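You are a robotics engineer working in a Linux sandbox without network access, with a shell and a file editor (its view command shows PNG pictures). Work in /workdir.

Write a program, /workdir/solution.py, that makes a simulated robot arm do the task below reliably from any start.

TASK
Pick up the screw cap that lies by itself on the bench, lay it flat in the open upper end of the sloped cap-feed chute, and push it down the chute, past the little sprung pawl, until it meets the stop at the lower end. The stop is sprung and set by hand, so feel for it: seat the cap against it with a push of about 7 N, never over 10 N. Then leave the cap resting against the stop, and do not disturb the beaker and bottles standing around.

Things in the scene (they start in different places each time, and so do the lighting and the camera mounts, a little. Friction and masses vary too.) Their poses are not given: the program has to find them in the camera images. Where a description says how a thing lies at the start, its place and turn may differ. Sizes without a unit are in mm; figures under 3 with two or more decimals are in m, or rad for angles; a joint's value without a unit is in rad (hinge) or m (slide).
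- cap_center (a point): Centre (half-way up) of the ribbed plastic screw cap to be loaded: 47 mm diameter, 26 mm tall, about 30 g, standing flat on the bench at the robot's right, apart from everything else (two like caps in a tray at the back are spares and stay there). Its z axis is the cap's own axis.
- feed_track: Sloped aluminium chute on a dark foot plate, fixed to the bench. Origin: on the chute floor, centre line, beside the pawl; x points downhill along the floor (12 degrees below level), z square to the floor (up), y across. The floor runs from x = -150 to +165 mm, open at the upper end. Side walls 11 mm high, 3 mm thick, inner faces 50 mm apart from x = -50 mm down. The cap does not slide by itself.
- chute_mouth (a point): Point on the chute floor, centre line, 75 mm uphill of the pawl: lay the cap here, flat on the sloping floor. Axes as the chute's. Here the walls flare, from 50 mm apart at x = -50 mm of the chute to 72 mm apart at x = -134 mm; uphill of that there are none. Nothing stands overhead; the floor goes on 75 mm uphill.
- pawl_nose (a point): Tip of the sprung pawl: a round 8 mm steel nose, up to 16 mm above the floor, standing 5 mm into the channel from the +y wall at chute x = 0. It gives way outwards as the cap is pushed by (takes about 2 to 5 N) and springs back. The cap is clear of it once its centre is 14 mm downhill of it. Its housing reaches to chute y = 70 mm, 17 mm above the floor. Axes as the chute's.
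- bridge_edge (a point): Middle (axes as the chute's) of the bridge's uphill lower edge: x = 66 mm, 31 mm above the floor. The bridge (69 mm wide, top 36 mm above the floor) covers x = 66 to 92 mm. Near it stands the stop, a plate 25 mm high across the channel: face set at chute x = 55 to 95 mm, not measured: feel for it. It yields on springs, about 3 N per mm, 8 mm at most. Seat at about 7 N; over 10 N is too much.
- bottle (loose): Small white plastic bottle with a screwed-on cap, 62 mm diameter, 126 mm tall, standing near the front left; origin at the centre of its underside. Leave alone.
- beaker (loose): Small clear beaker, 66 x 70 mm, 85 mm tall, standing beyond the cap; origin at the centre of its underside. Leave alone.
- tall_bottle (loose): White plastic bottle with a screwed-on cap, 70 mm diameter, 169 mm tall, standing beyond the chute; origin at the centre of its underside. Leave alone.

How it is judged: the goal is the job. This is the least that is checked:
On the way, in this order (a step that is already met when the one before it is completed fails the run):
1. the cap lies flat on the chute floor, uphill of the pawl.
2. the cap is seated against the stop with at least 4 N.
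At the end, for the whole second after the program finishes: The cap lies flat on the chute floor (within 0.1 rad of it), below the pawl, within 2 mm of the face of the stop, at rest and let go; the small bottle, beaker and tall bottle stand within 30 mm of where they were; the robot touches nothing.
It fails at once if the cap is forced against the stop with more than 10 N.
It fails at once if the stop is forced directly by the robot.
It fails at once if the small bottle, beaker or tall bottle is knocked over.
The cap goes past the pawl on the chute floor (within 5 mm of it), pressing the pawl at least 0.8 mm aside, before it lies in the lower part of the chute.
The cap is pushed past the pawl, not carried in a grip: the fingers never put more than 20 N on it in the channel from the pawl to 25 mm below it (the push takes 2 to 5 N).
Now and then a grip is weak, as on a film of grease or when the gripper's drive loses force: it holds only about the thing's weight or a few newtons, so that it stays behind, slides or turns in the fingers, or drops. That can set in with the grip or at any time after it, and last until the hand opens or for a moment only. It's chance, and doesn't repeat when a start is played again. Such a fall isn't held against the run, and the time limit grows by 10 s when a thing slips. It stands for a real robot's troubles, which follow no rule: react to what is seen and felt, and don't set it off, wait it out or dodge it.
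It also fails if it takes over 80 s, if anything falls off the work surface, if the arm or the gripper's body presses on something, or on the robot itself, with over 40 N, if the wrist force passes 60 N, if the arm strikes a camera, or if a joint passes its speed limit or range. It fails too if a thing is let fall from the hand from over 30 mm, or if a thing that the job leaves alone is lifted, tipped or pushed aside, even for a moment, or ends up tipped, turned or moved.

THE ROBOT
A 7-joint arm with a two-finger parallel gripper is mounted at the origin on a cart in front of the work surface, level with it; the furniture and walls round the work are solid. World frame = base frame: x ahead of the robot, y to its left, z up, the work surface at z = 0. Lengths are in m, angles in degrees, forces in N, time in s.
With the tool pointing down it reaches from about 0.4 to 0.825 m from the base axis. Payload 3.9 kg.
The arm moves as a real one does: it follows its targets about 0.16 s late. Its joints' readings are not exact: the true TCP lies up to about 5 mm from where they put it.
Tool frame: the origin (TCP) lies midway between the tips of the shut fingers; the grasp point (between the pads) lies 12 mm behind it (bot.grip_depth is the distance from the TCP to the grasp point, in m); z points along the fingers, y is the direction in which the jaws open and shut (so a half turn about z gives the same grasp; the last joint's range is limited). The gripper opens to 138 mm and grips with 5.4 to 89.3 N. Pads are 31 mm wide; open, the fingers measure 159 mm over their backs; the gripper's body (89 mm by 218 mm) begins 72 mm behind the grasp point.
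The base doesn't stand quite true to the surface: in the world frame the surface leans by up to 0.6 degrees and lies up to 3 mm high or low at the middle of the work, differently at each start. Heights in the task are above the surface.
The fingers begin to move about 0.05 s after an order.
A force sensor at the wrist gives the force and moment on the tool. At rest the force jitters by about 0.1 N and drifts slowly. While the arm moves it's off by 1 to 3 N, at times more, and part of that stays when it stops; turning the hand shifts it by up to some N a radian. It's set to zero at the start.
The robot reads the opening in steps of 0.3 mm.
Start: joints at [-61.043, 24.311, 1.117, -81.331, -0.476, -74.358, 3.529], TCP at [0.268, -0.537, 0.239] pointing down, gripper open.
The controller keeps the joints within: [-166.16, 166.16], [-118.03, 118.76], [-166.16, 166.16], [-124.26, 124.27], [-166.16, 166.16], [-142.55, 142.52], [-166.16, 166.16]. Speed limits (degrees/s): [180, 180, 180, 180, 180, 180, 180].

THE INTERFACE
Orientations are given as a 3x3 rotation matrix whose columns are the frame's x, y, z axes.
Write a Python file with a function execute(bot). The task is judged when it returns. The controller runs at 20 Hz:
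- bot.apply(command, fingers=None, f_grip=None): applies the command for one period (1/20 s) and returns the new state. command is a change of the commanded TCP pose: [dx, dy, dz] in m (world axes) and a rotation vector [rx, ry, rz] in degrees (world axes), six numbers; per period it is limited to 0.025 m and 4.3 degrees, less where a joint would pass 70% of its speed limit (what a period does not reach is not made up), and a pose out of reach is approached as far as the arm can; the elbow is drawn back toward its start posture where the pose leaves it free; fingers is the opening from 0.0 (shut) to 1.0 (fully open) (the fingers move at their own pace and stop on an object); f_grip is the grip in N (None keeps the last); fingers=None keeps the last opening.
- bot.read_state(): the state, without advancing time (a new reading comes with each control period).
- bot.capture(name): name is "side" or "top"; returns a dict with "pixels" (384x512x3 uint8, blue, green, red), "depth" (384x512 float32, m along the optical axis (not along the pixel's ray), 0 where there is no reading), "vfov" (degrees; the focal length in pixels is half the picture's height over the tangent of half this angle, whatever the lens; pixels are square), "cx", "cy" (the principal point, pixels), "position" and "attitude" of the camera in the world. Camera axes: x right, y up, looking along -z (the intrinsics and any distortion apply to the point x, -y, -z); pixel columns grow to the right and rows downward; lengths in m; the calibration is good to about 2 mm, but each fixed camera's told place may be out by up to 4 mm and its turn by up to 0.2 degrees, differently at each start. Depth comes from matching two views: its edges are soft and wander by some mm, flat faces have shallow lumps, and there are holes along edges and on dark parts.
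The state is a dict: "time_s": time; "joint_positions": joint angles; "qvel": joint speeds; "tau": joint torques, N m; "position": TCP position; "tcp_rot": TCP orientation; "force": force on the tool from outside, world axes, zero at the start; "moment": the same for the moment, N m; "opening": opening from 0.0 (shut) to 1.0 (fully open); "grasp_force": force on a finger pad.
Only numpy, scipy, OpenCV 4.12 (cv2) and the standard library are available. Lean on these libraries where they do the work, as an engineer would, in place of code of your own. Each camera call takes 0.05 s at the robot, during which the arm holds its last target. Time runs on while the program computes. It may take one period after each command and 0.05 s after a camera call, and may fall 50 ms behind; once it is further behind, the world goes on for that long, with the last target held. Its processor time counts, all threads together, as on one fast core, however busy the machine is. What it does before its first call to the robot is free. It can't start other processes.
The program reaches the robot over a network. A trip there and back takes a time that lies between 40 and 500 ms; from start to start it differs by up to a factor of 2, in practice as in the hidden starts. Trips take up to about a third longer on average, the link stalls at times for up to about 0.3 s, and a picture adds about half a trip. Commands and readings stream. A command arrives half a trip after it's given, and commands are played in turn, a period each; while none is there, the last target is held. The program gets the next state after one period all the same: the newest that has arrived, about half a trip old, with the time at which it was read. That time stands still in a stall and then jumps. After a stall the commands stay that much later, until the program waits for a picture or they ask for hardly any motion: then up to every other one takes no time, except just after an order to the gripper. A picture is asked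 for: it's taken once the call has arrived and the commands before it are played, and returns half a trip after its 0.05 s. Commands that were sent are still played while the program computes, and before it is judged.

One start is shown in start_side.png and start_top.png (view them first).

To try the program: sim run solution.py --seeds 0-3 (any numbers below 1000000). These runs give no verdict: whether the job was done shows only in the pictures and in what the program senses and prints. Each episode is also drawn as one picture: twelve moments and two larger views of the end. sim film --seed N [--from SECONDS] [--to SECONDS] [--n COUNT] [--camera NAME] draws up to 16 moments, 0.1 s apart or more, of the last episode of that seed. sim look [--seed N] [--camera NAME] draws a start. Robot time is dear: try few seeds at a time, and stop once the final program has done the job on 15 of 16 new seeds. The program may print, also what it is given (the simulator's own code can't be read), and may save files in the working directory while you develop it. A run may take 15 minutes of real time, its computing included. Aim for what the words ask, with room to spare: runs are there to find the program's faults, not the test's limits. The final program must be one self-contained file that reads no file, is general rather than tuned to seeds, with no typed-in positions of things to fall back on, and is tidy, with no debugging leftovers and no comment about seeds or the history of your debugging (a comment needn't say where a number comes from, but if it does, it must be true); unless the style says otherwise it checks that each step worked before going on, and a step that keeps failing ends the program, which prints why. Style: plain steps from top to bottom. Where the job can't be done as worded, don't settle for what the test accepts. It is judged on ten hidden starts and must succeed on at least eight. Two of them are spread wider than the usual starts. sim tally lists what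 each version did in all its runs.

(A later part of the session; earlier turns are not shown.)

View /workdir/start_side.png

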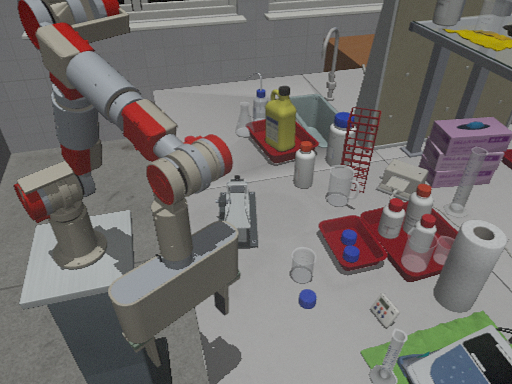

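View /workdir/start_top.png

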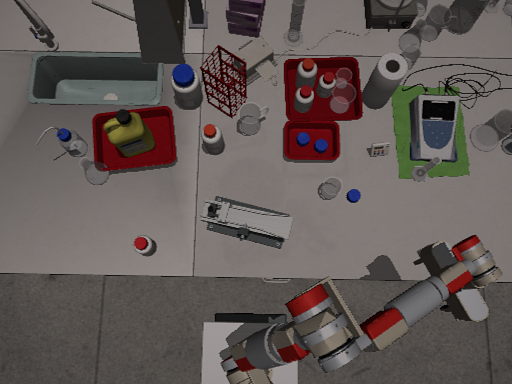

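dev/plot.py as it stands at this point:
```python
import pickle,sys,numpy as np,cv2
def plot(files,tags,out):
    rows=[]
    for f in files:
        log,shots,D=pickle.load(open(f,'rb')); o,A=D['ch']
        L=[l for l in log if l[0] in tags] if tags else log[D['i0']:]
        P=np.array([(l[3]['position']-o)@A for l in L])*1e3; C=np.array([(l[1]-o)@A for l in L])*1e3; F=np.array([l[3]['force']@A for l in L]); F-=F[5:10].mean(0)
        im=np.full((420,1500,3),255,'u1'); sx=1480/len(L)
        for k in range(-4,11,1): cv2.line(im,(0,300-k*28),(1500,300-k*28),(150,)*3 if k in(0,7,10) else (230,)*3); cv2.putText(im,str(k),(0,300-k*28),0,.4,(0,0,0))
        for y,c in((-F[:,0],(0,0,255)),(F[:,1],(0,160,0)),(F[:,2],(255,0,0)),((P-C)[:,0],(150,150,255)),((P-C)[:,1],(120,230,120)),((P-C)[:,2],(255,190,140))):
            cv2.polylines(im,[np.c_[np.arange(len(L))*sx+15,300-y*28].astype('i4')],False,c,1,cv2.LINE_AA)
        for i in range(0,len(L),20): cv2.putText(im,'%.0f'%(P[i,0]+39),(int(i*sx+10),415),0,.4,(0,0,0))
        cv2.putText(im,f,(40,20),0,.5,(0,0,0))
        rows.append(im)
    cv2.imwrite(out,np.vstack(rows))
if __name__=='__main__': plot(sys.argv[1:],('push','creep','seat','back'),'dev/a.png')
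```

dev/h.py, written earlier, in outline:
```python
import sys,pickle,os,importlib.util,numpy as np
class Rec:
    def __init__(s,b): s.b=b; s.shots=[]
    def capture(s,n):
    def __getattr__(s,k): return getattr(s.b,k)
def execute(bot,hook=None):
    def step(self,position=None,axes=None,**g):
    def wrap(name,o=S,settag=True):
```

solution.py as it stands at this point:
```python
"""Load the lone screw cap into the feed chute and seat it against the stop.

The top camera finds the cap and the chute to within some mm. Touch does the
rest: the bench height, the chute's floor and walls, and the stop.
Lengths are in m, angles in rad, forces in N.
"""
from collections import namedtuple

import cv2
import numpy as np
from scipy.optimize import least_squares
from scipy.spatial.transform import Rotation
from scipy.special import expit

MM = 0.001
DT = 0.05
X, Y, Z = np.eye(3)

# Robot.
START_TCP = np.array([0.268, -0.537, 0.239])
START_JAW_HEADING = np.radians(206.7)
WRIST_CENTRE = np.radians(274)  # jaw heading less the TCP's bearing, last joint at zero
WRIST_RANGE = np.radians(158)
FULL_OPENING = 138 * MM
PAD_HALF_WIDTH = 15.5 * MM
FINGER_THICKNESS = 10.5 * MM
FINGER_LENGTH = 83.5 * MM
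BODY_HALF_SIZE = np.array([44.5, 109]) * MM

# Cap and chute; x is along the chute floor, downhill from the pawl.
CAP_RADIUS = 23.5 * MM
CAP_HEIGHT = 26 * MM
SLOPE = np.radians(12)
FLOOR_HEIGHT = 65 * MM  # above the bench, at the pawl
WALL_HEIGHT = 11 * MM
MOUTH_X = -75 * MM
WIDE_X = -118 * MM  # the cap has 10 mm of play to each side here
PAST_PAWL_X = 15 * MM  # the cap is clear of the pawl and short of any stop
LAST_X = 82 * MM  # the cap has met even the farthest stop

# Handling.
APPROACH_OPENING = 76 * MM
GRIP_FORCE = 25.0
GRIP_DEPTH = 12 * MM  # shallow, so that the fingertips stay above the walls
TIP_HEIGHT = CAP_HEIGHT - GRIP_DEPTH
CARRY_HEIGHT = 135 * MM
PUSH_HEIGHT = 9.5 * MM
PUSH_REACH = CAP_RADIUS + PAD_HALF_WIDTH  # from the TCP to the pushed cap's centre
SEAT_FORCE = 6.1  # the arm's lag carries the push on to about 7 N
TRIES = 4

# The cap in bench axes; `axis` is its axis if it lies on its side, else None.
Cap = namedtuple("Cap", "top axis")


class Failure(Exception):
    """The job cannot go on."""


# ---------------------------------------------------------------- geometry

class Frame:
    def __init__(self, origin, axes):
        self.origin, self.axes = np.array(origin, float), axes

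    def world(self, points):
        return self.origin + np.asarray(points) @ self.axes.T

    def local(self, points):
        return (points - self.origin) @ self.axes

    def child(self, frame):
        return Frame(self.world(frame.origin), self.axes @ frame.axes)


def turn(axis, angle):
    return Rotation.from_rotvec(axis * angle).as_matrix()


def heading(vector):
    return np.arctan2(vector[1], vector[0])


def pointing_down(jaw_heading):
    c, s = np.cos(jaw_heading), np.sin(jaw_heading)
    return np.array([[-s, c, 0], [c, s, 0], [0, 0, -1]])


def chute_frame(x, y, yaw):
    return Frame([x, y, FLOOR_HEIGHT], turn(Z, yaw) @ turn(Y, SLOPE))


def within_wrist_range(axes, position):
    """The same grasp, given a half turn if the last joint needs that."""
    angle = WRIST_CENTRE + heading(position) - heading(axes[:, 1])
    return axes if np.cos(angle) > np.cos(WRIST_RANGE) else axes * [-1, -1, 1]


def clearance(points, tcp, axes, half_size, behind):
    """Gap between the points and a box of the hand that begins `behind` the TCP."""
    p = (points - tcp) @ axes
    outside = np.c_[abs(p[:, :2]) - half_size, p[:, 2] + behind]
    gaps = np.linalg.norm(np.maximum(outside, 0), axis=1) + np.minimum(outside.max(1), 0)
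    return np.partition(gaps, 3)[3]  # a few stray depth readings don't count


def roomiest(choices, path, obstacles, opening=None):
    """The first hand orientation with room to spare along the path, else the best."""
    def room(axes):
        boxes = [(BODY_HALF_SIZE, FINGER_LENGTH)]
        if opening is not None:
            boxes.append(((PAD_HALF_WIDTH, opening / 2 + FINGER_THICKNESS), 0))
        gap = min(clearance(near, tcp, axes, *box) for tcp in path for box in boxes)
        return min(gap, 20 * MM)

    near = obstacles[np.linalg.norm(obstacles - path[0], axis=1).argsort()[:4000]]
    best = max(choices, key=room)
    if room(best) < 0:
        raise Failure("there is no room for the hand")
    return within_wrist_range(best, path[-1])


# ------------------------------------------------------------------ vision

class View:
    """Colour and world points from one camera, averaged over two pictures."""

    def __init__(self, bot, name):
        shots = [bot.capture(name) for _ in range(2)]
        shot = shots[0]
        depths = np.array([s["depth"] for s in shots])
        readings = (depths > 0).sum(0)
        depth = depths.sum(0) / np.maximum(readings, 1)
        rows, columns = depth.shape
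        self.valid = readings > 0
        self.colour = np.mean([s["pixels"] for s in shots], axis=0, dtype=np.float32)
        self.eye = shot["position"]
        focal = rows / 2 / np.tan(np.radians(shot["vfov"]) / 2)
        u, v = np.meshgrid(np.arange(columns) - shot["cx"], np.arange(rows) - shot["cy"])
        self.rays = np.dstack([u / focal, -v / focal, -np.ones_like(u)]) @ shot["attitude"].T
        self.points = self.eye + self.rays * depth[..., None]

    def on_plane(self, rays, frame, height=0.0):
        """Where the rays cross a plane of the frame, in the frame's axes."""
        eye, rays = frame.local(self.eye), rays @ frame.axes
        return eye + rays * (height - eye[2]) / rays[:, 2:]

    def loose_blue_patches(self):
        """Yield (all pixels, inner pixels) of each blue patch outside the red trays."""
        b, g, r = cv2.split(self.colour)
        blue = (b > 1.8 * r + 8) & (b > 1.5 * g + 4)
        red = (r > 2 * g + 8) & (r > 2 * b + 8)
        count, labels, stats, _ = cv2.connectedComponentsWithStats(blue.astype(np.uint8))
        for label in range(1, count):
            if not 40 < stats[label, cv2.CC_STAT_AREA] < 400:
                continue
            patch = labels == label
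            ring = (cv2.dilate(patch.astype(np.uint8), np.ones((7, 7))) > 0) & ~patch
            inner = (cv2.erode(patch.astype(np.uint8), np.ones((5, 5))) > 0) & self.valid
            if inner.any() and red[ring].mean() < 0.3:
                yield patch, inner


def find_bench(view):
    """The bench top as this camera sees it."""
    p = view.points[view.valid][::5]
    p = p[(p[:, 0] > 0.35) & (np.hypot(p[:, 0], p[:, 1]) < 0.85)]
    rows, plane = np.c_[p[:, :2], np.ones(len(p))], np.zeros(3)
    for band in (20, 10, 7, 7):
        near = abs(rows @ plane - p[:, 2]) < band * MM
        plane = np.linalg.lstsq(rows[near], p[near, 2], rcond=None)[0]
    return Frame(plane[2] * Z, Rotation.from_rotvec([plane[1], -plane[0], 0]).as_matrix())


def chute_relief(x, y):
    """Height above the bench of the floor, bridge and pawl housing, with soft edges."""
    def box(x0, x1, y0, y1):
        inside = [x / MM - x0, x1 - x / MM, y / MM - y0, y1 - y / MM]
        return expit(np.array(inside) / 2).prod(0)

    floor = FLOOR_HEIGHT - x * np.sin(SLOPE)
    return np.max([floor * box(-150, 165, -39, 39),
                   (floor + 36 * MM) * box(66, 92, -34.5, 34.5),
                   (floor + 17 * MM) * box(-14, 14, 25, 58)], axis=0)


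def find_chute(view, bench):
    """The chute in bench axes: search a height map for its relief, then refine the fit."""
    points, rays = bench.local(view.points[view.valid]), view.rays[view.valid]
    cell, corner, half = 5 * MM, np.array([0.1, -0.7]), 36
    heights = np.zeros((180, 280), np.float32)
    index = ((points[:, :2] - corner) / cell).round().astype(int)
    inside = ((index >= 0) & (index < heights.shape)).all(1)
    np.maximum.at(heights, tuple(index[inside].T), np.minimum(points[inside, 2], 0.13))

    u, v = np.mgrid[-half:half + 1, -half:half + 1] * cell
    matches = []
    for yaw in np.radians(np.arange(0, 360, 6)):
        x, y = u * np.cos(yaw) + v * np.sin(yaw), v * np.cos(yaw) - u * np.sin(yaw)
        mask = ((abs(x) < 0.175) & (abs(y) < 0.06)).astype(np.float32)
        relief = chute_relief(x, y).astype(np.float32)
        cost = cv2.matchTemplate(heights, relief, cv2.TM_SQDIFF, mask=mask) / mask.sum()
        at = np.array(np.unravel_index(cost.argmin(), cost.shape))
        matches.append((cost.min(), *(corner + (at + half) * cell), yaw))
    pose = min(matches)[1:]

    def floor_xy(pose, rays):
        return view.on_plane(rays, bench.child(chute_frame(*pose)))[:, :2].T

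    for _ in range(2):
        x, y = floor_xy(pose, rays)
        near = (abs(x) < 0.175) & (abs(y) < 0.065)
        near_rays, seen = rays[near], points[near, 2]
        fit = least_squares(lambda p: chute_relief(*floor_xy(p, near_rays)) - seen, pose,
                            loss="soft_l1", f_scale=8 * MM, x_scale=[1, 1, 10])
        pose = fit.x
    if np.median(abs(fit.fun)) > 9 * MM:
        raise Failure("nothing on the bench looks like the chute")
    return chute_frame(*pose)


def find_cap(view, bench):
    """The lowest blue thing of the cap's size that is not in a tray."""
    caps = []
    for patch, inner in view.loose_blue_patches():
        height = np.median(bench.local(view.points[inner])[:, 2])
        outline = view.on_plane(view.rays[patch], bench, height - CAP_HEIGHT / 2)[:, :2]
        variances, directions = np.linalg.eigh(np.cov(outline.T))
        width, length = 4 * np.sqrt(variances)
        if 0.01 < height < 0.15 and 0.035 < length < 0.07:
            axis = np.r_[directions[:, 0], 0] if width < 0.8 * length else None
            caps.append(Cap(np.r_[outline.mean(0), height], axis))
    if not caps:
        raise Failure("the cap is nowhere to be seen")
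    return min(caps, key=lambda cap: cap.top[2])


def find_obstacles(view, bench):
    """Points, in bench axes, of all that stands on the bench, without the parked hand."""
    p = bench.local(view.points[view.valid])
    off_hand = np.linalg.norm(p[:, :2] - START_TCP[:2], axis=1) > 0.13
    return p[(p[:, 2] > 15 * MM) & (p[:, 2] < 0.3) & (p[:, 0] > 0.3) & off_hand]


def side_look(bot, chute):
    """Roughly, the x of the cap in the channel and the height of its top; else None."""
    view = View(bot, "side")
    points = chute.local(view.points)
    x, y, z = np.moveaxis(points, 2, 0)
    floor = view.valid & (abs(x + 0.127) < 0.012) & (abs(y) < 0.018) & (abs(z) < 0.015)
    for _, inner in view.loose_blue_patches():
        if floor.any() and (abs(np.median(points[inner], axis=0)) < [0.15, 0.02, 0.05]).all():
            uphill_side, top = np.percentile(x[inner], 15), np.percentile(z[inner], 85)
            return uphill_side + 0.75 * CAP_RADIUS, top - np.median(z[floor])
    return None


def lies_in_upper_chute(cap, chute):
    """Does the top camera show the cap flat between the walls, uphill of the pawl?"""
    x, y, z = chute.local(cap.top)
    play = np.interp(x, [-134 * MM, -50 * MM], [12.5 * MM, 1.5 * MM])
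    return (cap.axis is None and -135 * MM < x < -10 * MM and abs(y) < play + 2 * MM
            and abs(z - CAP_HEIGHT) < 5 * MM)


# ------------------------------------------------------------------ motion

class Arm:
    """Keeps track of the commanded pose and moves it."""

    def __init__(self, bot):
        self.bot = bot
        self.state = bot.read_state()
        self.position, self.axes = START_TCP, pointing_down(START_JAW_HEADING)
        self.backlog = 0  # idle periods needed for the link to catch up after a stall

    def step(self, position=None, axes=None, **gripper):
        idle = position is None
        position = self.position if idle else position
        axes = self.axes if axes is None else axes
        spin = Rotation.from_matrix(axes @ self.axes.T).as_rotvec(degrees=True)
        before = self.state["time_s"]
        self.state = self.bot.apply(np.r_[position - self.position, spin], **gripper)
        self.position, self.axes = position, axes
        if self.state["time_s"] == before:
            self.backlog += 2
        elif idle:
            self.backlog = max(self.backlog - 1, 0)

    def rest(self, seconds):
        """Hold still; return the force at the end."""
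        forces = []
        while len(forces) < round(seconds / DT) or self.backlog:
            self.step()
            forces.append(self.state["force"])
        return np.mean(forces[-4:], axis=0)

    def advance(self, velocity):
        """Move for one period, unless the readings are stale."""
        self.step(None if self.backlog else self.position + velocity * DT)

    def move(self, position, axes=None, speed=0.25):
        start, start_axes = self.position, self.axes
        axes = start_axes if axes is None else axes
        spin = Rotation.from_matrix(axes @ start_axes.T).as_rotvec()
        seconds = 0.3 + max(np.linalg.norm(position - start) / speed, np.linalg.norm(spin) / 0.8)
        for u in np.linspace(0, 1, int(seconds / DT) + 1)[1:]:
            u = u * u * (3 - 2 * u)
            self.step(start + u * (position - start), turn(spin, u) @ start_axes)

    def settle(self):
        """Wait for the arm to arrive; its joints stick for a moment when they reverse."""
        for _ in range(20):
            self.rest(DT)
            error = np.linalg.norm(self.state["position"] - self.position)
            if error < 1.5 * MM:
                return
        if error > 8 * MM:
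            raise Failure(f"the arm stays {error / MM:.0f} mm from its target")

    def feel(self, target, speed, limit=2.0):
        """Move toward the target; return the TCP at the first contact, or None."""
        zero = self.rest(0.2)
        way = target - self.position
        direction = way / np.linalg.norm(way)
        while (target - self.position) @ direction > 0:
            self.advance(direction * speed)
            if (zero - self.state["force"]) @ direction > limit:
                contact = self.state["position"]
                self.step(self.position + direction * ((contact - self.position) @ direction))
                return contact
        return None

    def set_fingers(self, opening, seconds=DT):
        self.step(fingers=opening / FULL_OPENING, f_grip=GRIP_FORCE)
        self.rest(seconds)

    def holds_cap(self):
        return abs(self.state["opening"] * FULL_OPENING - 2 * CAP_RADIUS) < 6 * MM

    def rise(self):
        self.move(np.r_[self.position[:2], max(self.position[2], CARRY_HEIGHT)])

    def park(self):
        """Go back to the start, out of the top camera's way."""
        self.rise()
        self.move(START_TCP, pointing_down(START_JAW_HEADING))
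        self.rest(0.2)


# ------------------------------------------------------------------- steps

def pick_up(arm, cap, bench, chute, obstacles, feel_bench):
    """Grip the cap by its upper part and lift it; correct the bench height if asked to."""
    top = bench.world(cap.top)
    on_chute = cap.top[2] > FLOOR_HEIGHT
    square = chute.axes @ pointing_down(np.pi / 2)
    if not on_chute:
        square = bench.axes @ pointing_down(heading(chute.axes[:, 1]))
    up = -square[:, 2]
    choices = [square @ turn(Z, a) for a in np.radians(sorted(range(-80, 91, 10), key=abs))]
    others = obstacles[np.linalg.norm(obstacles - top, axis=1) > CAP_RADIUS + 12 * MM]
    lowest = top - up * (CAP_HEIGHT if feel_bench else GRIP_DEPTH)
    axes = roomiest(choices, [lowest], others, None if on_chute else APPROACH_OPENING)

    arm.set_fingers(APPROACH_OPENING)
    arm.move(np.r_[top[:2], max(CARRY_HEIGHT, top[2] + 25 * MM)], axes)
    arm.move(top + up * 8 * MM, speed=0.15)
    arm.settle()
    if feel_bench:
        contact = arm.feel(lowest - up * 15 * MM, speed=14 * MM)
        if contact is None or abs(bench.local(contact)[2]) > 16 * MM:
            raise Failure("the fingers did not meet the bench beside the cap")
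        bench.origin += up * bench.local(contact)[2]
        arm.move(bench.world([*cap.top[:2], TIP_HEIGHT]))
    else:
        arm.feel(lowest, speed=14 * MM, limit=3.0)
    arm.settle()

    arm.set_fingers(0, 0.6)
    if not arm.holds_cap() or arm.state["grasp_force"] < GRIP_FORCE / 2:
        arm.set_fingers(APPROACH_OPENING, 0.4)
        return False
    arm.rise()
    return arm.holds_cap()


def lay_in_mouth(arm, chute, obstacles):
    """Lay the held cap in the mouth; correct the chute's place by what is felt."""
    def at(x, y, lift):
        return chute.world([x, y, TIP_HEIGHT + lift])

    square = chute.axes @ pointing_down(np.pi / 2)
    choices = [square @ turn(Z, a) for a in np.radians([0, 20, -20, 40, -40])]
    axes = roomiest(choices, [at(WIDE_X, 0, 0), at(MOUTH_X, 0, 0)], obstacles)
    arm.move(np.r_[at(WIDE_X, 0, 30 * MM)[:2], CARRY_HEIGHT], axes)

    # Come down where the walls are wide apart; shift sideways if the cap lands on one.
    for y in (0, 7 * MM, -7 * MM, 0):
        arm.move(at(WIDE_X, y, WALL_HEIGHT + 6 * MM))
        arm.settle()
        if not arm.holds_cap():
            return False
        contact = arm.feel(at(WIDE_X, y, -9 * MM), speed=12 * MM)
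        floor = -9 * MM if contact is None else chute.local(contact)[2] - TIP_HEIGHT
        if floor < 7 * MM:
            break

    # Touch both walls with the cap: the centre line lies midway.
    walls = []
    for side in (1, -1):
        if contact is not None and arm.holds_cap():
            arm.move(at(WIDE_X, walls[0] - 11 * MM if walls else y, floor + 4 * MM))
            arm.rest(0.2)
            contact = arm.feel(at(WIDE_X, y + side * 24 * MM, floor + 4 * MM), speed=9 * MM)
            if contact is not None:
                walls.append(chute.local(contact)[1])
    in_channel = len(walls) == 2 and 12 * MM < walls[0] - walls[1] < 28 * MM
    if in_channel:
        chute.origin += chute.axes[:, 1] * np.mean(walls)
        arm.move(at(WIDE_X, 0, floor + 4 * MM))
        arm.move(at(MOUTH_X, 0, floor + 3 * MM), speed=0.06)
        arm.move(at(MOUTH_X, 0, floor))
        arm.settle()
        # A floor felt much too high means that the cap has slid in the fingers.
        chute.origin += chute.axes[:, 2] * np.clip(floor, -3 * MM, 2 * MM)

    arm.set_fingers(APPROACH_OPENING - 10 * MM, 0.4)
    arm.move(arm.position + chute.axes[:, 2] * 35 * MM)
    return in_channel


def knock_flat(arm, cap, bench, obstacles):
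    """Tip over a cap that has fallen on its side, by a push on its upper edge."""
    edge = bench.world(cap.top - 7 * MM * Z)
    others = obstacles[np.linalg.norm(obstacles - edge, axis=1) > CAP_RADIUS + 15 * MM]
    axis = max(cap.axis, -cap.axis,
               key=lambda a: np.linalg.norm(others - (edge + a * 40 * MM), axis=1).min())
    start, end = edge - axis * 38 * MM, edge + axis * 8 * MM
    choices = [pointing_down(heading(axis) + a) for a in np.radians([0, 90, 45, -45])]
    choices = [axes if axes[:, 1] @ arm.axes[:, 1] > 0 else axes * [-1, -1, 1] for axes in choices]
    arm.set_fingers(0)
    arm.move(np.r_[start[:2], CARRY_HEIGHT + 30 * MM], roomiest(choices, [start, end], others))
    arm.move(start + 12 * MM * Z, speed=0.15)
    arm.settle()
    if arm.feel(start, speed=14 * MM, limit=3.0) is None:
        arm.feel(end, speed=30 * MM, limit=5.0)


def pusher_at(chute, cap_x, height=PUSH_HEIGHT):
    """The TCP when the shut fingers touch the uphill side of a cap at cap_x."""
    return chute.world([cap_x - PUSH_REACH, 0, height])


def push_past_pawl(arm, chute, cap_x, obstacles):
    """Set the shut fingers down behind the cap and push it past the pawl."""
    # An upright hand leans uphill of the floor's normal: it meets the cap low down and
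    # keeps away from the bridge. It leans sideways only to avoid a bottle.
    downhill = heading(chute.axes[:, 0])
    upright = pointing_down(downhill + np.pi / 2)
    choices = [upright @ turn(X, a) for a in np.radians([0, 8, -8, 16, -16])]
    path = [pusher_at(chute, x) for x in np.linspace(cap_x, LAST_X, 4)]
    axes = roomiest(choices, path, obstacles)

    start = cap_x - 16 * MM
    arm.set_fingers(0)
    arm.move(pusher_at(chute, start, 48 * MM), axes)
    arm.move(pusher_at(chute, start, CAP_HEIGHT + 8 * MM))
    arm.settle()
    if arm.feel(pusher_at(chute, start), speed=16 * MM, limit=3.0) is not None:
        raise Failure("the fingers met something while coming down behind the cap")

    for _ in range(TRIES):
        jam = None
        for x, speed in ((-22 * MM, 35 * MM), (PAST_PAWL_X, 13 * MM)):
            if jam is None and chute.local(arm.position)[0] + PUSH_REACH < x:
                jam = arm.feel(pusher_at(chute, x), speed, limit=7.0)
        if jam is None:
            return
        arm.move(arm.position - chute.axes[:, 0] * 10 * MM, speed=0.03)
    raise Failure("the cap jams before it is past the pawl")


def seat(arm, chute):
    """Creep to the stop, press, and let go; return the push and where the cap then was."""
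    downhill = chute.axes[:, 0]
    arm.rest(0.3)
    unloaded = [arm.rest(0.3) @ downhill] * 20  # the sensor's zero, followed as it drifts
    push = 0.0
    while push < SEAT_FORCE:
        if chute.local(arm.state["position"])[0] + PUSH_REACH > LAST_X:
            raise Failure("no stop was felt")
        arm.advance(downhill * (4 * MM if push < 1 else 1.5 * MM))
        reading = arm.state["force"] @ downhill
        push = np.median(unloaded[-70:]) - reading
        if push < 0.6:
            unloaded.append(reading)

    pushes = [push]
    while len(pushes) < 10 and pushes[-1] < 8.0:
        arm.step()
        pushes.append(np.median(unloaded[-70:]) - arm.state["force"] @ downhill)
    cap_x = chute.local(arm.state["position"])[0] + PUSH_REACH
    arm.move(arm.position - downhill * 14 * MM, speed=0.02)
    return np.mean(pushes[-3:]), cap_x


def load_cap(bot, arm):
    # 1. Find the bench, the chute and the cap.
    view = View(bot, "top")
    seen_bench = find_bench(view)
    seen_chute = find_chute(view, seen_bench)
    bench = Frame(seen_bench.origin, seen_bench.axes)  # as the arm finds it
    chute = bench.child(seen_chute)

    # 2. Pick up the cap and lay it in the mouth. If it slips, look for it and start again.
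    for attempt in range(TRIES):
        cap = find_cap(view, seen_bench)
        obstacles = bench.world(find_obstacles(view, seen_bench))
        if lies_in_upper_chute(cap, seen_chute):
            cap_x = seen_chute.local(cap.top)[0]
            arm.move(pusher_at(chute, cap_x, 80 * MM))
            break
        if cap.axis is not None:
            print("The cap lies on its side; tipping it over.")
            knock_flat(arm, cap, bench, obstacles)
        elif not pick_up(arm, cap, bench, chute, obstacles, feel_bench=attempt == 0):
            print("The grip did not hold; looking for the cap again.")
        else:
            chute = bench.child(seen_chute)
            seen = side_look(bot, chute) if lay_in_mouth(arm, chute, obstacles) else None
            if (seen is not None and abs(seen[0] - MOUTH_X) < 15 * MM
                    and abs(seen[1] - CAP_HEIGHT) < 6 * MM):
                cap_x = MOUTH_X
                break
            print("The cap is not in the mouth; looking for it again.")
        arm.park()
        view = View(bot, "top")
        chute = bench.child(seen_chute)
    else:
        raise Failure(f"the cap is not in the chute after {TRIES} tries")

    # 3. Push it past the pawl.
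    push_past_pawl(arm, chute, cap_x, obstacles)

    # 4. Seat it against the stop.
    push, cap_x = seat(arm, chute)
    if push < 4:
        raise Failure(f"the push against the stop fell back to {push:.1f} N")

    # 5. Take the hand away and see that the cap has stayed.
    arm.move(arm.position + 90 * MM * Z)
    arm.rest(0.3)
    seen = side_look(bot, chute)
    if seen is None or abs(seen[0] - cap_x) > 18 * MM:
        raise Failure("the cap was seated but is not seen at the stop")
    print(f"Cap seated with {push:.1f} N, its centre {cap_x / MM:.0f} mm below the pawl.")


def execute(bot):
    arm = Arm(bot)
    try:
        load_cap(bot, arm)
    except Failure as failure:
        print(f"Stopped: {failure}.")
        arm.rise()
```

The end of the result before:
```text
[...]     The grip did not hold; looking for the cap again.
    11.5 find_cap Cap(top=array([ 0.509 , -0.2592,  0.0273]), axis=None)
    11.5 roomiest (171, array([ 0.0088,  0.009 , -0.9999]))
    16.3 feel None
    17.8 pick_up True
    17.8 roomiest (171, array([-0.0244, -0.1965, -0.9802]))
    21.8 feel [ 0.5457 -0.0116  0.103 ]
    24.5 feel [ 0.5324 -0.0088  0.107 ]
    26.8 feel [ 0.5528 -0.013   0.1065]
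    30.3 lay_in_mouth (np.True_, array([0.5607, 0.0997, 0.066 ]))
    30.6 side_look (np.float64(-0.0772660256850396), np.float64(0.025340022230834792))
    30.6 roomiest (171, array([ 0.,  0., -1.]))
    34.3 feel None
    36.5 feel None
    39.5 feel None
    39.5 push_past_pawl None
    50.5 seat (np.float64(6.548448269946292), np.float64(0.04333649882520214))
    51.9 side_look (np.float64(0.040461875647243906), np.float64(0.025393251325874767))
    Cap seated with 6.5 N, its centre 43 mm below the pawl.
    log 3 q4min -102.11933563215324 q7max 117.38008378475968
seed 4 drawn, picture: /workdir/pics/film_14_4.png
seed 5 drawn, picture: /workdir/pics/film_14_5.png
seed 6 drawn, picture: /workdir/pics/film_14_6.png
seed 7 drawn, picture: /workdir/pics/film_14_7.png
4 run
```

```bash
cd /workdir; python3 - <<'E'
import sys; sys.path.insert(0,'dev')
import pickle,numpy as np
np.set_printoptions(precision=1,suppress=True,linewidth=200)
from plot import plot
plot([f'dev/r{i}.pkl' for i in range(4)],('push_past_pawl','seat'),'dev/a.png')
for i in (1,3):
    log,_,D=pickle.load(open(f'dev/r{i}.pkl','rb'))
    for l in log[108:185:2]: s=l[3]; print(i,round(s['time_s'],2),s['position']*1e3,(s['position']-l[1])*1e3,s['force'],round(s['opening']*138,1),round(s['grasp_force'],1))
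E
```

View /workdir/dev/a.png

View /workdir/pics/film_14_6.png

```text
1 5.95 [ 393.2 -220.2   -4.3] [0.5 0.3 2.5] [ 1.3 -0.1  0.1] 76.1 0.0
1 6.05 [ 393.2 -220.3   -4.8] [ 0.4  0.3 -0.1] [ 2.2  1.6 14.4] 76.1 7.8
1 6.15 [ 393.2 -220.3   -4.8] [ 0.4  0.3 -2.9] [ 1.5  2.  20.3] 76.1 10.2
1 6.25 [ 393.2 -220.4   -4.8] [ 0.4  0.3 -8.6] [ 1.9  1.8 18.1] 76.1 9.1
1 6.35 [ 393.2 -220.3   -4.6] [  0.5   0.4 -13.2] [2.4 0.2 2.8] 75.9 1.5
1 6.45 [ 390.1 -219.    -2. ] [ -2.6   1.7 -11.3] [ 1.3  0.  -0.8] 76.1 0.0
1 6.55 [ 386.9 -217.3    2.4] [-5.9  3.4 -6.9] [-0.5  0.8  1.2] 76.1 0.0
1 6.65 [ 389.6 -218.6    5.5] [-3.1  2.1 -3.8] [ 2.1 -0.   0.4] 76.1 0.0
1 6.75 [ 392.4 -220.     7.1] [-0.3  0.7 -2.2] [ 1.7 -0.7  0.1] 76.1 0.0
1 6.85 [ 393.2 -220.5    8. ] [ 0.5  0.2 -1.4] [ 1.7 -0.  -0.2] 76.1 0.0
1 6.95 [ 393.1 -220.5    8.4] [ 0.3  0.2 -1. ] [ 1.5  0.1 -0.2] 76.1 0.0
1 7.05 [ 393.2 -220.6    8.6] [ 0.4  0.1 -0.7] [ 1.3 -0.2 -0.2] 61.2 0.0
1 7.15 [ 393.1 -220.4    8.7] [ 0.3  0.3 -0.6] [ 1.3  0.  -0.4] 46.6 25.0
1 7.25 [ 393.1 -220.4    8.8] [ 0.4  0.3 -0.5] [ 1.3 -0.3 -0.2] 46.6 25.0
1 7.35 [ 393.2 -220.4    8.9] [ 0.4  0.3 -0.5] [ 1.4 -0.  -0.5] 46.9 10.1
1 7.45 [ 393.2 -220.4    8.9] [ 0.5  0.3 -0.4] [ 1.2 -0.2 -0.6] 46.9 8.3
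1 7.55 [ 393.3 -220.4    9. ] [ 0.5  0.3 -0.4] [ 1.2 -0.1 -0.6] 46.9 8.3
1 7.65 [ 393.2 -220.4    9. ] [ 0.5  0.3 -0.3] [ 1.3 -0.  -0.2] 51.3 0.0
1 7.75 [ 393.3 -220.4    9.1] [ 0.6  0.3 -0.3] [ 1.3 -0.  -0.2] 70.9 0.0
1 7.85 [ 393.3 -220.5    9.1] [ 0.6  0.3 -0.2] [ 1.3 -0.1 -0.3] 75.3 0.0
1 7.95 [ 393.4 -220.4    9.1] [ 0.6  0.3 -0.2] [ 1.2 -0.1 -0.3] 75.9 0.0
1 8.05 [ 393.4 -220.4    9.2] [ 0.6  0.3 -5.6] [ 1.3 -0.1 -0.3] 75.9 0.0
1 8.15 [ 392.9 -220.2    9.5] [  0.1   0.5 -19.5] [ 1.5 -0.3 -1.1] 76.1 0.0
1 8.25 [ 392.2 -219.5   15.1] [ -0.5   1.2 -34. ] [ 1.4  0.7 -1.2] 76.1 0.0
1 8.35 [ 392.8 -219.3   28.3] [  0.    1.4 -43.9] [ 1.9  0.2 -0.9] 76.1 0.0
1 8.45 [ 393.1 -219.4   47.1] [  0.3   1.3 -48.2] [ 1.8  0.4 -0.9] 76.1 0.0
1 8.55 [ 393.4 -219.5   69. ] [  0.6   1.3 -46.3] [ 2.   0.9 -0.4] 76.1 0.0
1 8.65 [ 393.6 -219.5   91.4] [  0.8   1.2 -38.2] [2.1 0.4 0.1] 76.1 0.0
1 8.75 [ 393.7 -219.6  111.1] [  0.9   1.2 -23.9] [ 2.2 -0.2  0.8] 76.1 0.0
1 8.85 [ 393.7 -219.6  125.4] [  2.2   4.2 -10.6] [ 1.5 -0.2  1.2] 76.1 0.0
1 8.95 [ 393.3 -220.   132.1] [ 5.3 12.9 -6.8] [1.2 0.2 0.6] 76.1 0.0
1 9.05 [ 391.8 -222.6  134.9] [ 9.3 24.2 -8.7] [1.5 0.8 0.1] 76.1 0.0
1 9.15 [ 388.3 -230.9  138. ] [ 13.1  34.1 -11.5] [1.6 0.8 0.5] 76.1 0.0
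1 9.25 [ 383.2 -244.2  142.4] [ 16.5  42.5 -14.3] [1.4 0.6 0.1] 76.1 0.0
1 9.35 [ 376.6 -261.6  148.5] [ 19.4  49.5 -16.3] [2.3 1.4 0. ] 76.1 0.0
1 9.45 [ 368.6 -282.8  156.6] [ 21.9  54.6 -16.8] [ 1.   0.9 -0.6] 76.1 0.0
1 9.55 [ 359.5 -306.7  166.2] [ 23.6  58.2 -16.2] [ 1.5  0.4 -0.1] 76.1 0.0
1 9.65 [ 349.  -332.2  175. ] [ 24.1  60.6 -16.6] [ 1.9 -0.   0.6] 76.1 0.0
1 9.75 [ 337.8 -359.4  184.1] [ 23.7  60.9 -16.5] [ 1.8 -0.3  0. ] 76.1 0.0
3 6.03 [ 503.8 -257.7    3.7] [0.4 0.3 2.8] [ 0.4 -0.5  0.2] 76.1 0.0
3 6.12 [ 503.8 -257.7    2.3] [0.4 0.3 2.8] [ 0.3 -0.6  0. ] 76.1 0.0
3 6.22 [ 503.8 -257.7    0.9] [0.4 0.3 2.8] [ 0.2 -0.4  0.1] 76.1 0.0
3 6.33 [ 503.8 -257.7   -0.5] [0.4 0.3 2.8] [ 0.3 -0.5  0.2] 76.1 0.0
3 6.42 [ 503.8 -257.7   -1.9] [0.4 0.3 2.8] [ 0.3 -0.4  0.3] 76.1 0.0
3 6.53 [ 503.8 -257.7   -3.2] [0.4 0.3 2.9] [ 0.8 -0.1  4.7] 76.1 3.3
3 6.62 [ 503.8 -257.8   -3.3] [ 0.4  0.2 -0.9] [-0.4  0.9 12.6] 76.1 6.3
3 6.72 [ 503.8 -257.8   -3.4] [ 0.5  0.3 -5.6] [-0.6  1.4 14.1] 76.1 6.8
3 6.83 [ 503.8 -257.8   -3.4] [  0.5   0.3 -11.4] [-0.3  1.2 13.2] 76.1 6.4
3 6.92 [ 503.8 -257.7   -3.2] [  0.6   0.4 -14. ] [ 1.  -0.7  3.5] 75.9 1.6
3 7.03 [ 501.4 -256.5   -1.1] [ -1.8   1.6 -11.9] [ 0.1 -0.4 -0.2] 76.1 0.0
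3 7.12 [ 498.1 -255.1    2.9] [-5.2  3.  -7.8] [-0.1 -0.3 -0.1] 76.1 0.0
3 7.22 [ 499.4 -256.2    5.9] [-3.9  1.9 -4.9] [ 0.2 -0.6  0.6] 76.1 0.0
3 7.33 [ 501.3 -257.     7.9] [-2.   1.1 -2.8] [ 0.5 -0.2  0.1] 76.1 0.0
3 7.42 [ 502.2 -257.4    9. ] [-1.1  0.8 -1.8] [ 0.3 -0.6  0.1] 76.1 0.0
3 7.53 [ 502.9 -257.4    9.6] [-0.4  0.7 -1.1] [ 0.3 -0.3  0.1] 76.1 0.0
3 7.62 [ 503.3 -257.6   10. ] [-0.   0.6 -0.8] [ 0.5 -0.4  0. ] 76.1 0.0
3 7.72 [ 503.5 -257.5   10.1] [ 0.3  0.7 -0.6] [ 0.3 -0.3 -0.1] 66.8 0.0
3 7.83 [ 503.6 -257.5   10.2] [ 0.3  0.7 -0.6] [ 0.5 -0.4 -0.5] 46.6 25.0
3 7.92 [ 503.5 -257.5   10.1] [ 0.3  0.7 -0.6] [ 0.2 -0.4 -0. ] 46.6 25.0
3 8.03 [ 503.6 -257.5   10.1] [ 0.3  0.7 -0.6] [ 0.4 -0.5  0.1] 46.6 25.0
3 8.12 [ 503.6 -257.5   10.1] [ 0.3  0.7 -0.6] [ 0.3 -0.3 -0. ] 46.6 25.0
3 8.22 [ 503.5 -257.5   10.2] [ 0.3  0.7 -2.2] [ 0.4 -0.5 -0.1] 46.6 25.0
3 8.32 [ 503.3 -257.8   10.2] [  0.1   0.3 -13.5] [ 0.3 -0.6  0.1] 46.9 2.5
3 8.43 [ 503.3 -257.8   12. ] [ -0.    0.3 -31. ] [ 0.3 -0.3 -1.4] 46.9 2.2
3 8.53 [ 503.3 -257.5   20.5] [ -0.    0.7 -46.1] [ 0.2 -0.2 -1.4] 46.6 2.1
3 8.62 [ 503.8 -257.4   37. ] [  0.5   0.8 -54.3] [ 0.6 -0.3 -0.4] 8.6 0.0
3 8.72 [ 504.3 -257.1   58.6] [  1.    1.  -54.6] [ 0.8 -0.8 -0.6] 1.1 0.0
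3 8.82 [ 504.7 -257.2   82.3] [  1.4   1.  -46.6] [ 0.7 -0.3 -0.1] 0.6 0.0
3 8.93 [ 504.9 -257.3  104.7] [  1.6   0.9 -30.3] [ 0.  -0.8  0.3] 0.6 0.0
3 9.03 [ 504.9 -257.4  122.4] [  1.6   0.7 -12.6] [ 0.5 -0.3  0.9] 0.6 0.0
3 9.12 [ 504.6 -257.7  131.7] [ 1.3  0.4 -3.3] [ 0.6 -0.9  0.5] 0.6 0.0
3 9.22 [ 503.6 -257.6  133.7] [ 0.9  1.2 -1.5] [ 0.3 -0.4 -0. ] 0.6 0.0
3 9.32 [ 503.2 -257.7  134. ] [ 4.6  5.9 -3. ] [ 0.4 -0.6 -0.1] 0.6 0.0
3 9.43 [ 502.7 -258.2  134.3] [11.8 14.6 -6.2] [ 0.7 -0.  -0.7] 0.6 0.0
3 9.53 [ 499.8 -262.7  136.2] [19.7 23.  -9. ] [ 0.4 -0.2 -0.1] 0.6 0.0
3 9.62 [ 494.5 -270.7  139.9] [ 28.   31.  -11.4] [0.6 0.7 0. ] 0.6 0.0
3 9.72 [ 485.8 -282.8  144.9] [ 35.   37.5 -13.3] [ 0.8 -0.1 -0.3] 0.6 0.0
3 9.82 [ 473.7 -298.   150.8] [ 40.3  43.  -15.1] [ 0.7 -0.4  0.1] 0.6 0.0
```

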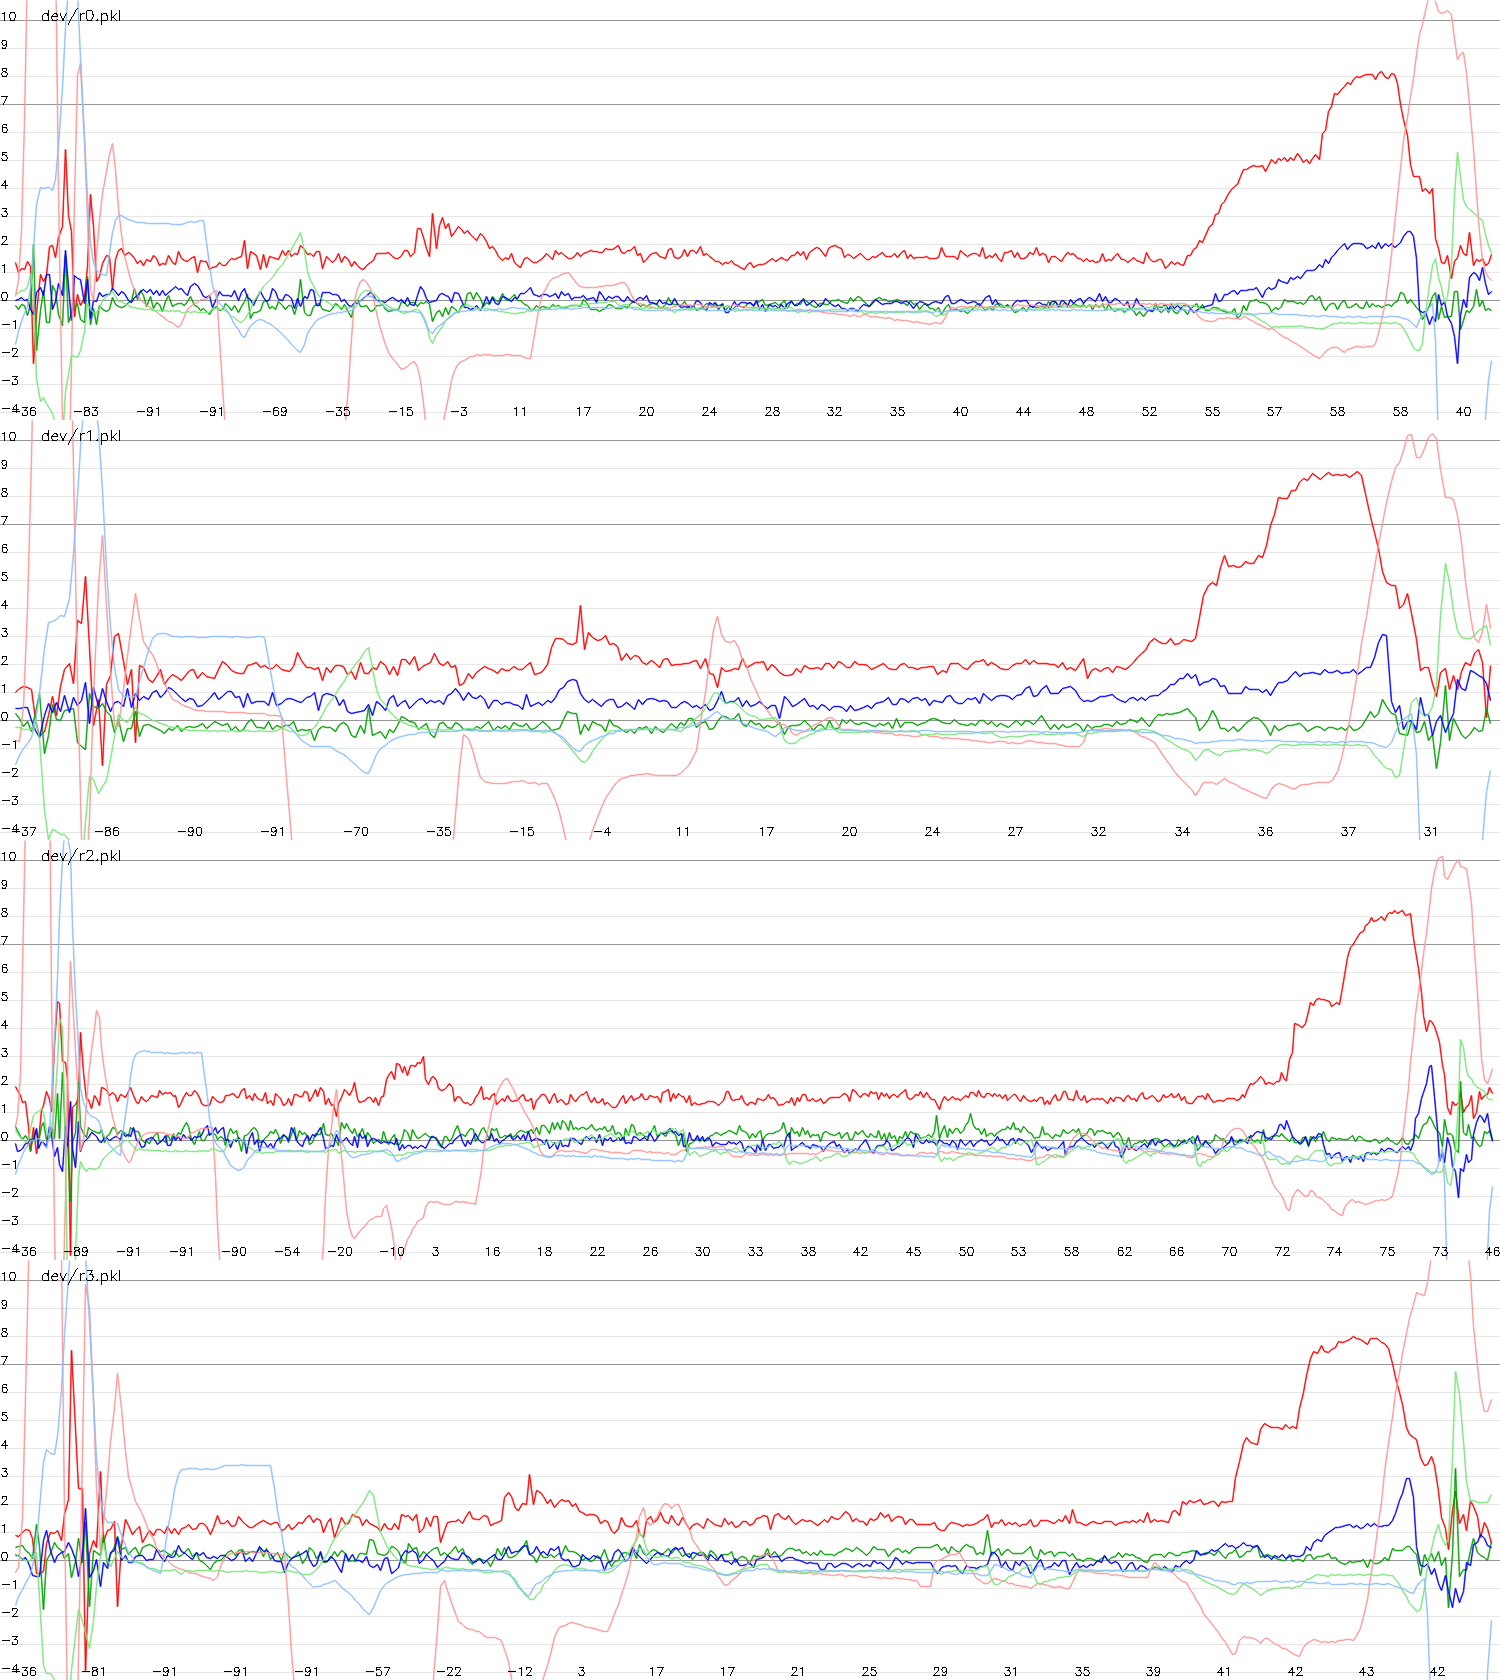

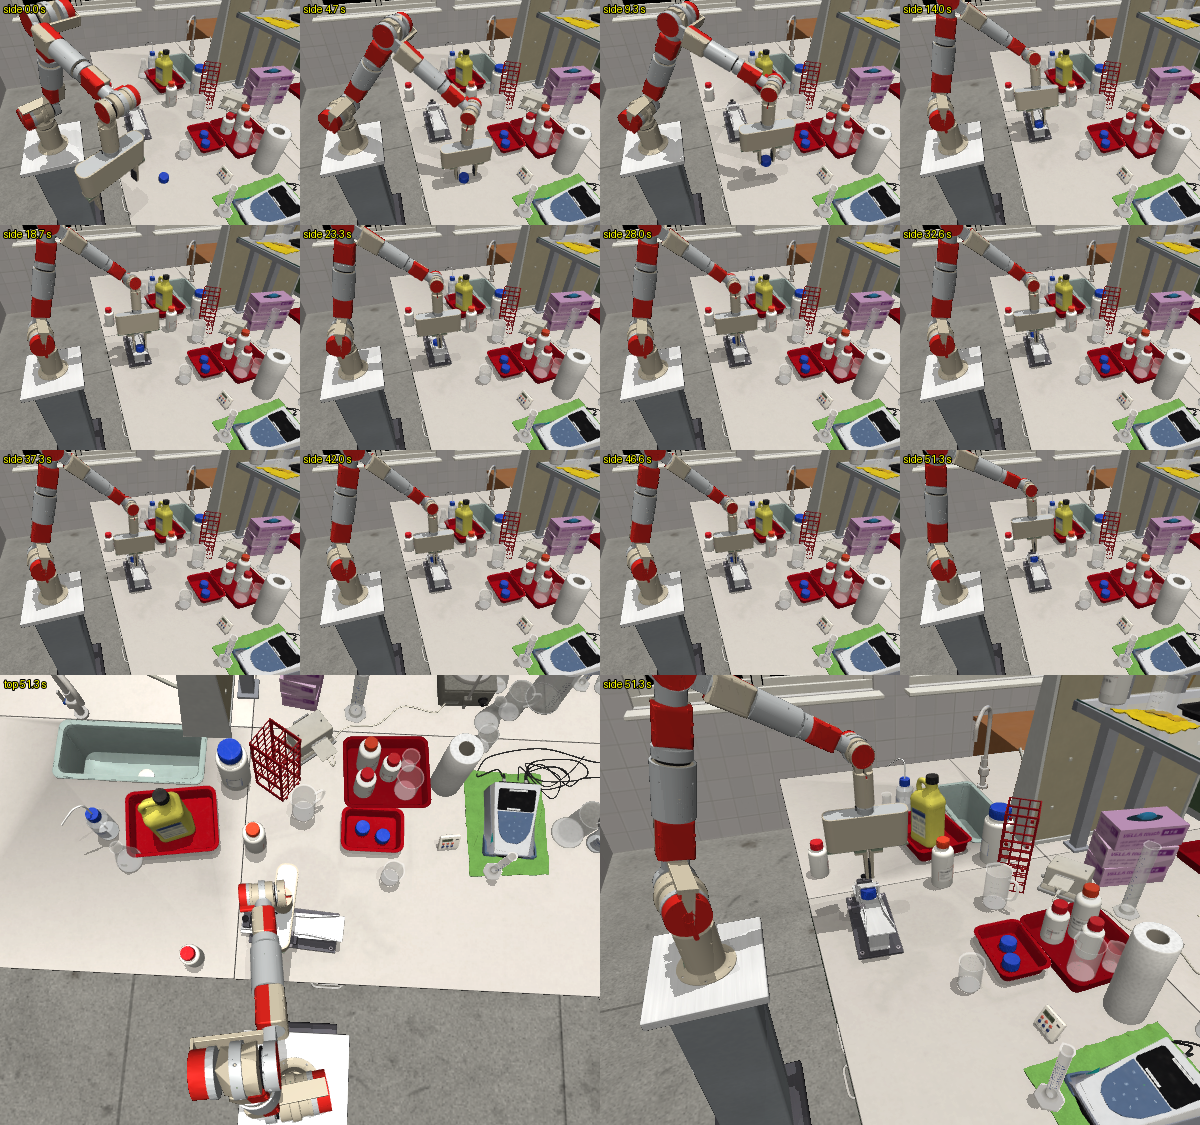

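```bash
cd /workdir; python3 - <<'E'
s=open('solution.py').read()
def rep(a,b,n=1):
    global s
    assert s.count(a)==n,(a,s.count(a)); s=s.replace(a,b)
rep('LAST_X = 82 * MM','LAST_X = 85 * MM')
rep('''        if chute.local(arm.state["position"])[0] + PUSH_REACH > LAST_X:''','''        if push < 0.6 and chute.local(arm.state["position"])[0] + PUSH_REACH > LAST_X:''')
rep('''axes=None, speed=0.25):
''','''axes=None, speed=0.25):
        """A smooth straight move, bounded in mean speed and in acceleration."""
''')
rep('''        seconds = 0.3 + max(np.linalg.norm(position - start) / speed, np.linalg.norm(spin) / 0.8)
''','''        way, angle = np.linalg.norm(position - start), np.linalg.norm(spin)
        seconds = max(0.3, way / speed, np.sqrt(6 * way / 0.8), angle / 0.7, np.sqrt(6 * angle / 2))
''')
rep('''    arm.move(np.r_[at(WIDE_X, 0, 30 * MM)[:2], CARRY_HEIGHT], axes)
''','''    arm.move(at(WIDE_X, 0, 30 * MM), axes)
''')
rep('''    for y in (0, 7 * MM, -7 * MM, 0):
        arm.move(at(WIDE_X, y, WALL_HEIGHT + 6 * MM))
        arm.settle()
''','''    for landing, y in enumerate((0, 7 * MM, -7 * MM, 0)):
        if landing:
            arm.move(at(WIDE_X, y, WALL_HEIGHT + 6 * MM))
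        arm.settle()
''')
rep('''at(WIDE_X, y, -9 * MM), speed=12 * MM)''','''at(WIDE_X, y, -9 * MM), speed=14 * MM)''')
open('solution.py','w').write(s)
E
cat > dev/mk.py <<'E'
import sys
for name,tag,n in [('A','lay_in_mouth',2),('B','lay_in_mouth',13),('C','lay_in_mouth',20),('D','lay_in_mouth',38),('E','lay_in_mouth',16),('F','lay_in_mouth',115)]:
    open(f'dev/drop{name}.py','w').write(f'''import sys; sys.path.insert(0,'/workdir/dev')
import h
def execute(bot):
    k=[0]
    def hook(arm,tag,g):
        if tag=={tag!r}:
            k[0]+=1
            if k[0]=={n}: print('forced drop',arm.position); return dict(fingers=.39)
            if k[0]=={n}+4: return dict(fingers=0.)
        return g
    h.execute(bot,hook)
''')
E
python3 dev/mk.py; rm dev/r?.pkl; sim run dev/dropB.py --seeds 8; sim run dev/dropC.py --seeds 9;  sim run dev/dropD.py --seeds 10
```

```text
seed 8: ran (66.99 s, 0.26 s of it while the program computed)
  peaks (forces smoothed over 0.04 s; joint_speed as a share of its limit): {'wrist_N': 16.54, 'joint_speed': 0.4}
  printed:
    0.6 find_chute (array([0.526 , 0.1331, 0.065 ]), np.float64(99.27302756162926))
    0.6 find_cap Cap(top=array([ 0.4329, -0.3381,  0.027 ]), axis=None)
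    0.6 roomiest (-171, array([-0.0063, -0.0004, -1.    ]))
    6.2 feel [ 0.4334 -0.3377 -0.0021]
    8.7 pick_up True
    8.7 roomiest (-171, array([ 0.0274, -0.2056, -0.9783]))
    forced drop [ 0.4664 -0.228   0.1334]
    10.9 lay_in_mouth (False, array([0.5264, 0.1331, 0.0621]))
    The cap is not in the mouth; looking for it again.
    14.3 find_cap Cap(top=array([ 0.4753, -0.2199,  0.0218]), axis=None)
    14.3 roomiest (-171, array([-0.0063, -0.0004, -1.    ]))
    18.9 feel None
    20.6 pick_up True
    20.6 roomiest (-171, array([ 0.0274, -0.2056, -0.9783]))
    25.3 feel [0.5453 0.0221 0.0983]
    27.4 feel [0.5374 0.0218 0.1026]
    29.6 feel [0.5575 0.0248 0.1016]
    32.0 lay_in_mouth (np.True_, array([0.5292, 0.1331, 0.0602]))
    32.3 side_look (np.float64(-0.07526327059375611), np.float64(0.011480819436779224))
    The cap is not in the mouth; looking for it again.
    35.8 find_cap Cap(top=array([0.54  , 0.0696, 0.1042]), axis=None)
    38.4 roomiest (-171, array([ 0.,  0., -1.]))
    41.7 feel None
    43.8 feel None
    46.8 feel None
    46.8 push_past_pawl None
    63.9 seat (np.float64(6.591519836890735), np.float64(0.06918535244308309))
    65.3 side_look None
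    Stopped: the cap was seated but is not seen at the stop.
    log 0 q4min -109.06855454273062 q7max 104.47001755711221
seed 8 drawn, picture: /workdir/pics/film_15_8.png
1 run
seed 9: ran (59.71 s, 0.24 s of it while the program computed)
  peaks (forces smoothed over 0.04 s; joint_speed as a share of its limit): {'wrist_N': 16.61, 'joint_speed': 0.41}
  printed:
    0.5 find_chute (array([0.4793, 0.0004, 0.065 ]), np.float64(98.91403771905219))
    0.5 find_cap Cap(top=array([ 0.566 , -0.2506,  0.0273]), axis=None)
    0.5 roomiest (-131, array([-0.0041, -0.0043, -1.    ]))
    6.8 feel [ 0.5664 -0.2502 -0.0027]
    9.4 pick_up True
    9.4 roomiest (-171, array([ 0.0282, -0.2096, -0.9774]))
    forced drop [ 0.5155 -0.1443  0.1311]
    11.4 lay_in_mouth (False, array([0.4795, 0.0006, 0.0616]))
    The cap is not in the mouth; looking for it again.
    14.2 find_cap Cap(top=array([ 0.554 , -0.3191,  0.0219]), axis=None)
    14.2 roomiest (-171, array([-0.0041, -0.0043, -1.    ]))
    18.9 feel None
    20.7 pick_up True
    20.7 roomiest (-171, array([ 0.0282, -0.2096, -0.9774]))
    25.2 feel [ 0.4977 -0.1102  0.0986]
    28.2 feel [ 0.4821 -0.1119  0.1024]
    30.2 feel [ 0.5021 -0.1086  0.1019]
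    32.7 lay_in_mouth (np.True_, array([ 0.4747, -0.0005,  0.0601]))
    33.1 side_look (np.float64(-0.07362663144282496), np.float64(0.02878827491452602))
    33.1 roomiest (-171, array([ 0.,  0., -1.]))
    36.4 feel None
    38.6 feel None
    41.6 feel None
    41.6 push_past_pawl None
    56.9 seat (np.float64(6.687571197750494), np.float64(0.0627961348099414))
    58.4 side_look (np.float64(0.06302140660521702), np.float64(0.027226911914837608))
    Cap seated with 6.7 N, its centre 63 mm below the pawl.
    log 1 q4min -113.13629766615567 q7max 92.95029559883392
seed 9 drawn, picture: /workdir/pics/film_16_9.png
1 run
seed 10: ran (42.69 s, 0.23 s of it while the program computed)
  peaks (forces smoothed over 0.04 s; joint_speed as a share of its limit): {'wrist_N': 39.71, 'joint_speed': 0.48}
  printed:
    0.5 find_chute (array([0.5372, 0.0715, 0.065 ]), np.float64(78.09245346627192))
    0.5 find_cap Cap(top=array([ 0.3912, -0.3337,  0.0235]), axis=None)
    0.5 roomiest (168, array([-0.0065,  0.0073, -1.    ]))
    6.0 feel [ 0.3917 -0.3333 -0.0008]
    8.8 pick_up True
    8.8 roomiest (168, array([-0.0493, -0.1963, -0.9793]))
    forced drop [ 0.5161 -0.0334  0.1332]
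    13.8 feel None
    14.8 lay_in_mouth (False, array([0.5376, 0.0711, 0.0662]))
    The cap is not in the mouth; looking for it again.
    17.8 find_cap Cap(top=array([0.5381, 0.0609, 0.0926]), axis=None)
    20.3 roomiest (168, array([ 0.,  0., -1.]))
    24.1 feel None
    24.6 feel None
    27.6 feel None
    27.6 push_past_pawl None
    39.7 seat (np.float64(6.661184481291318), np.float64(0.04932174861557531))
    41.1 side_look None
    Stopped: the cap was seated but is not seen at the stop.
    log 2 q4min -109.15825833006365 q7max 115.61773180681566
seed 10 drawn, picture: /workdir/pics/film_17_10.png
1 run
```

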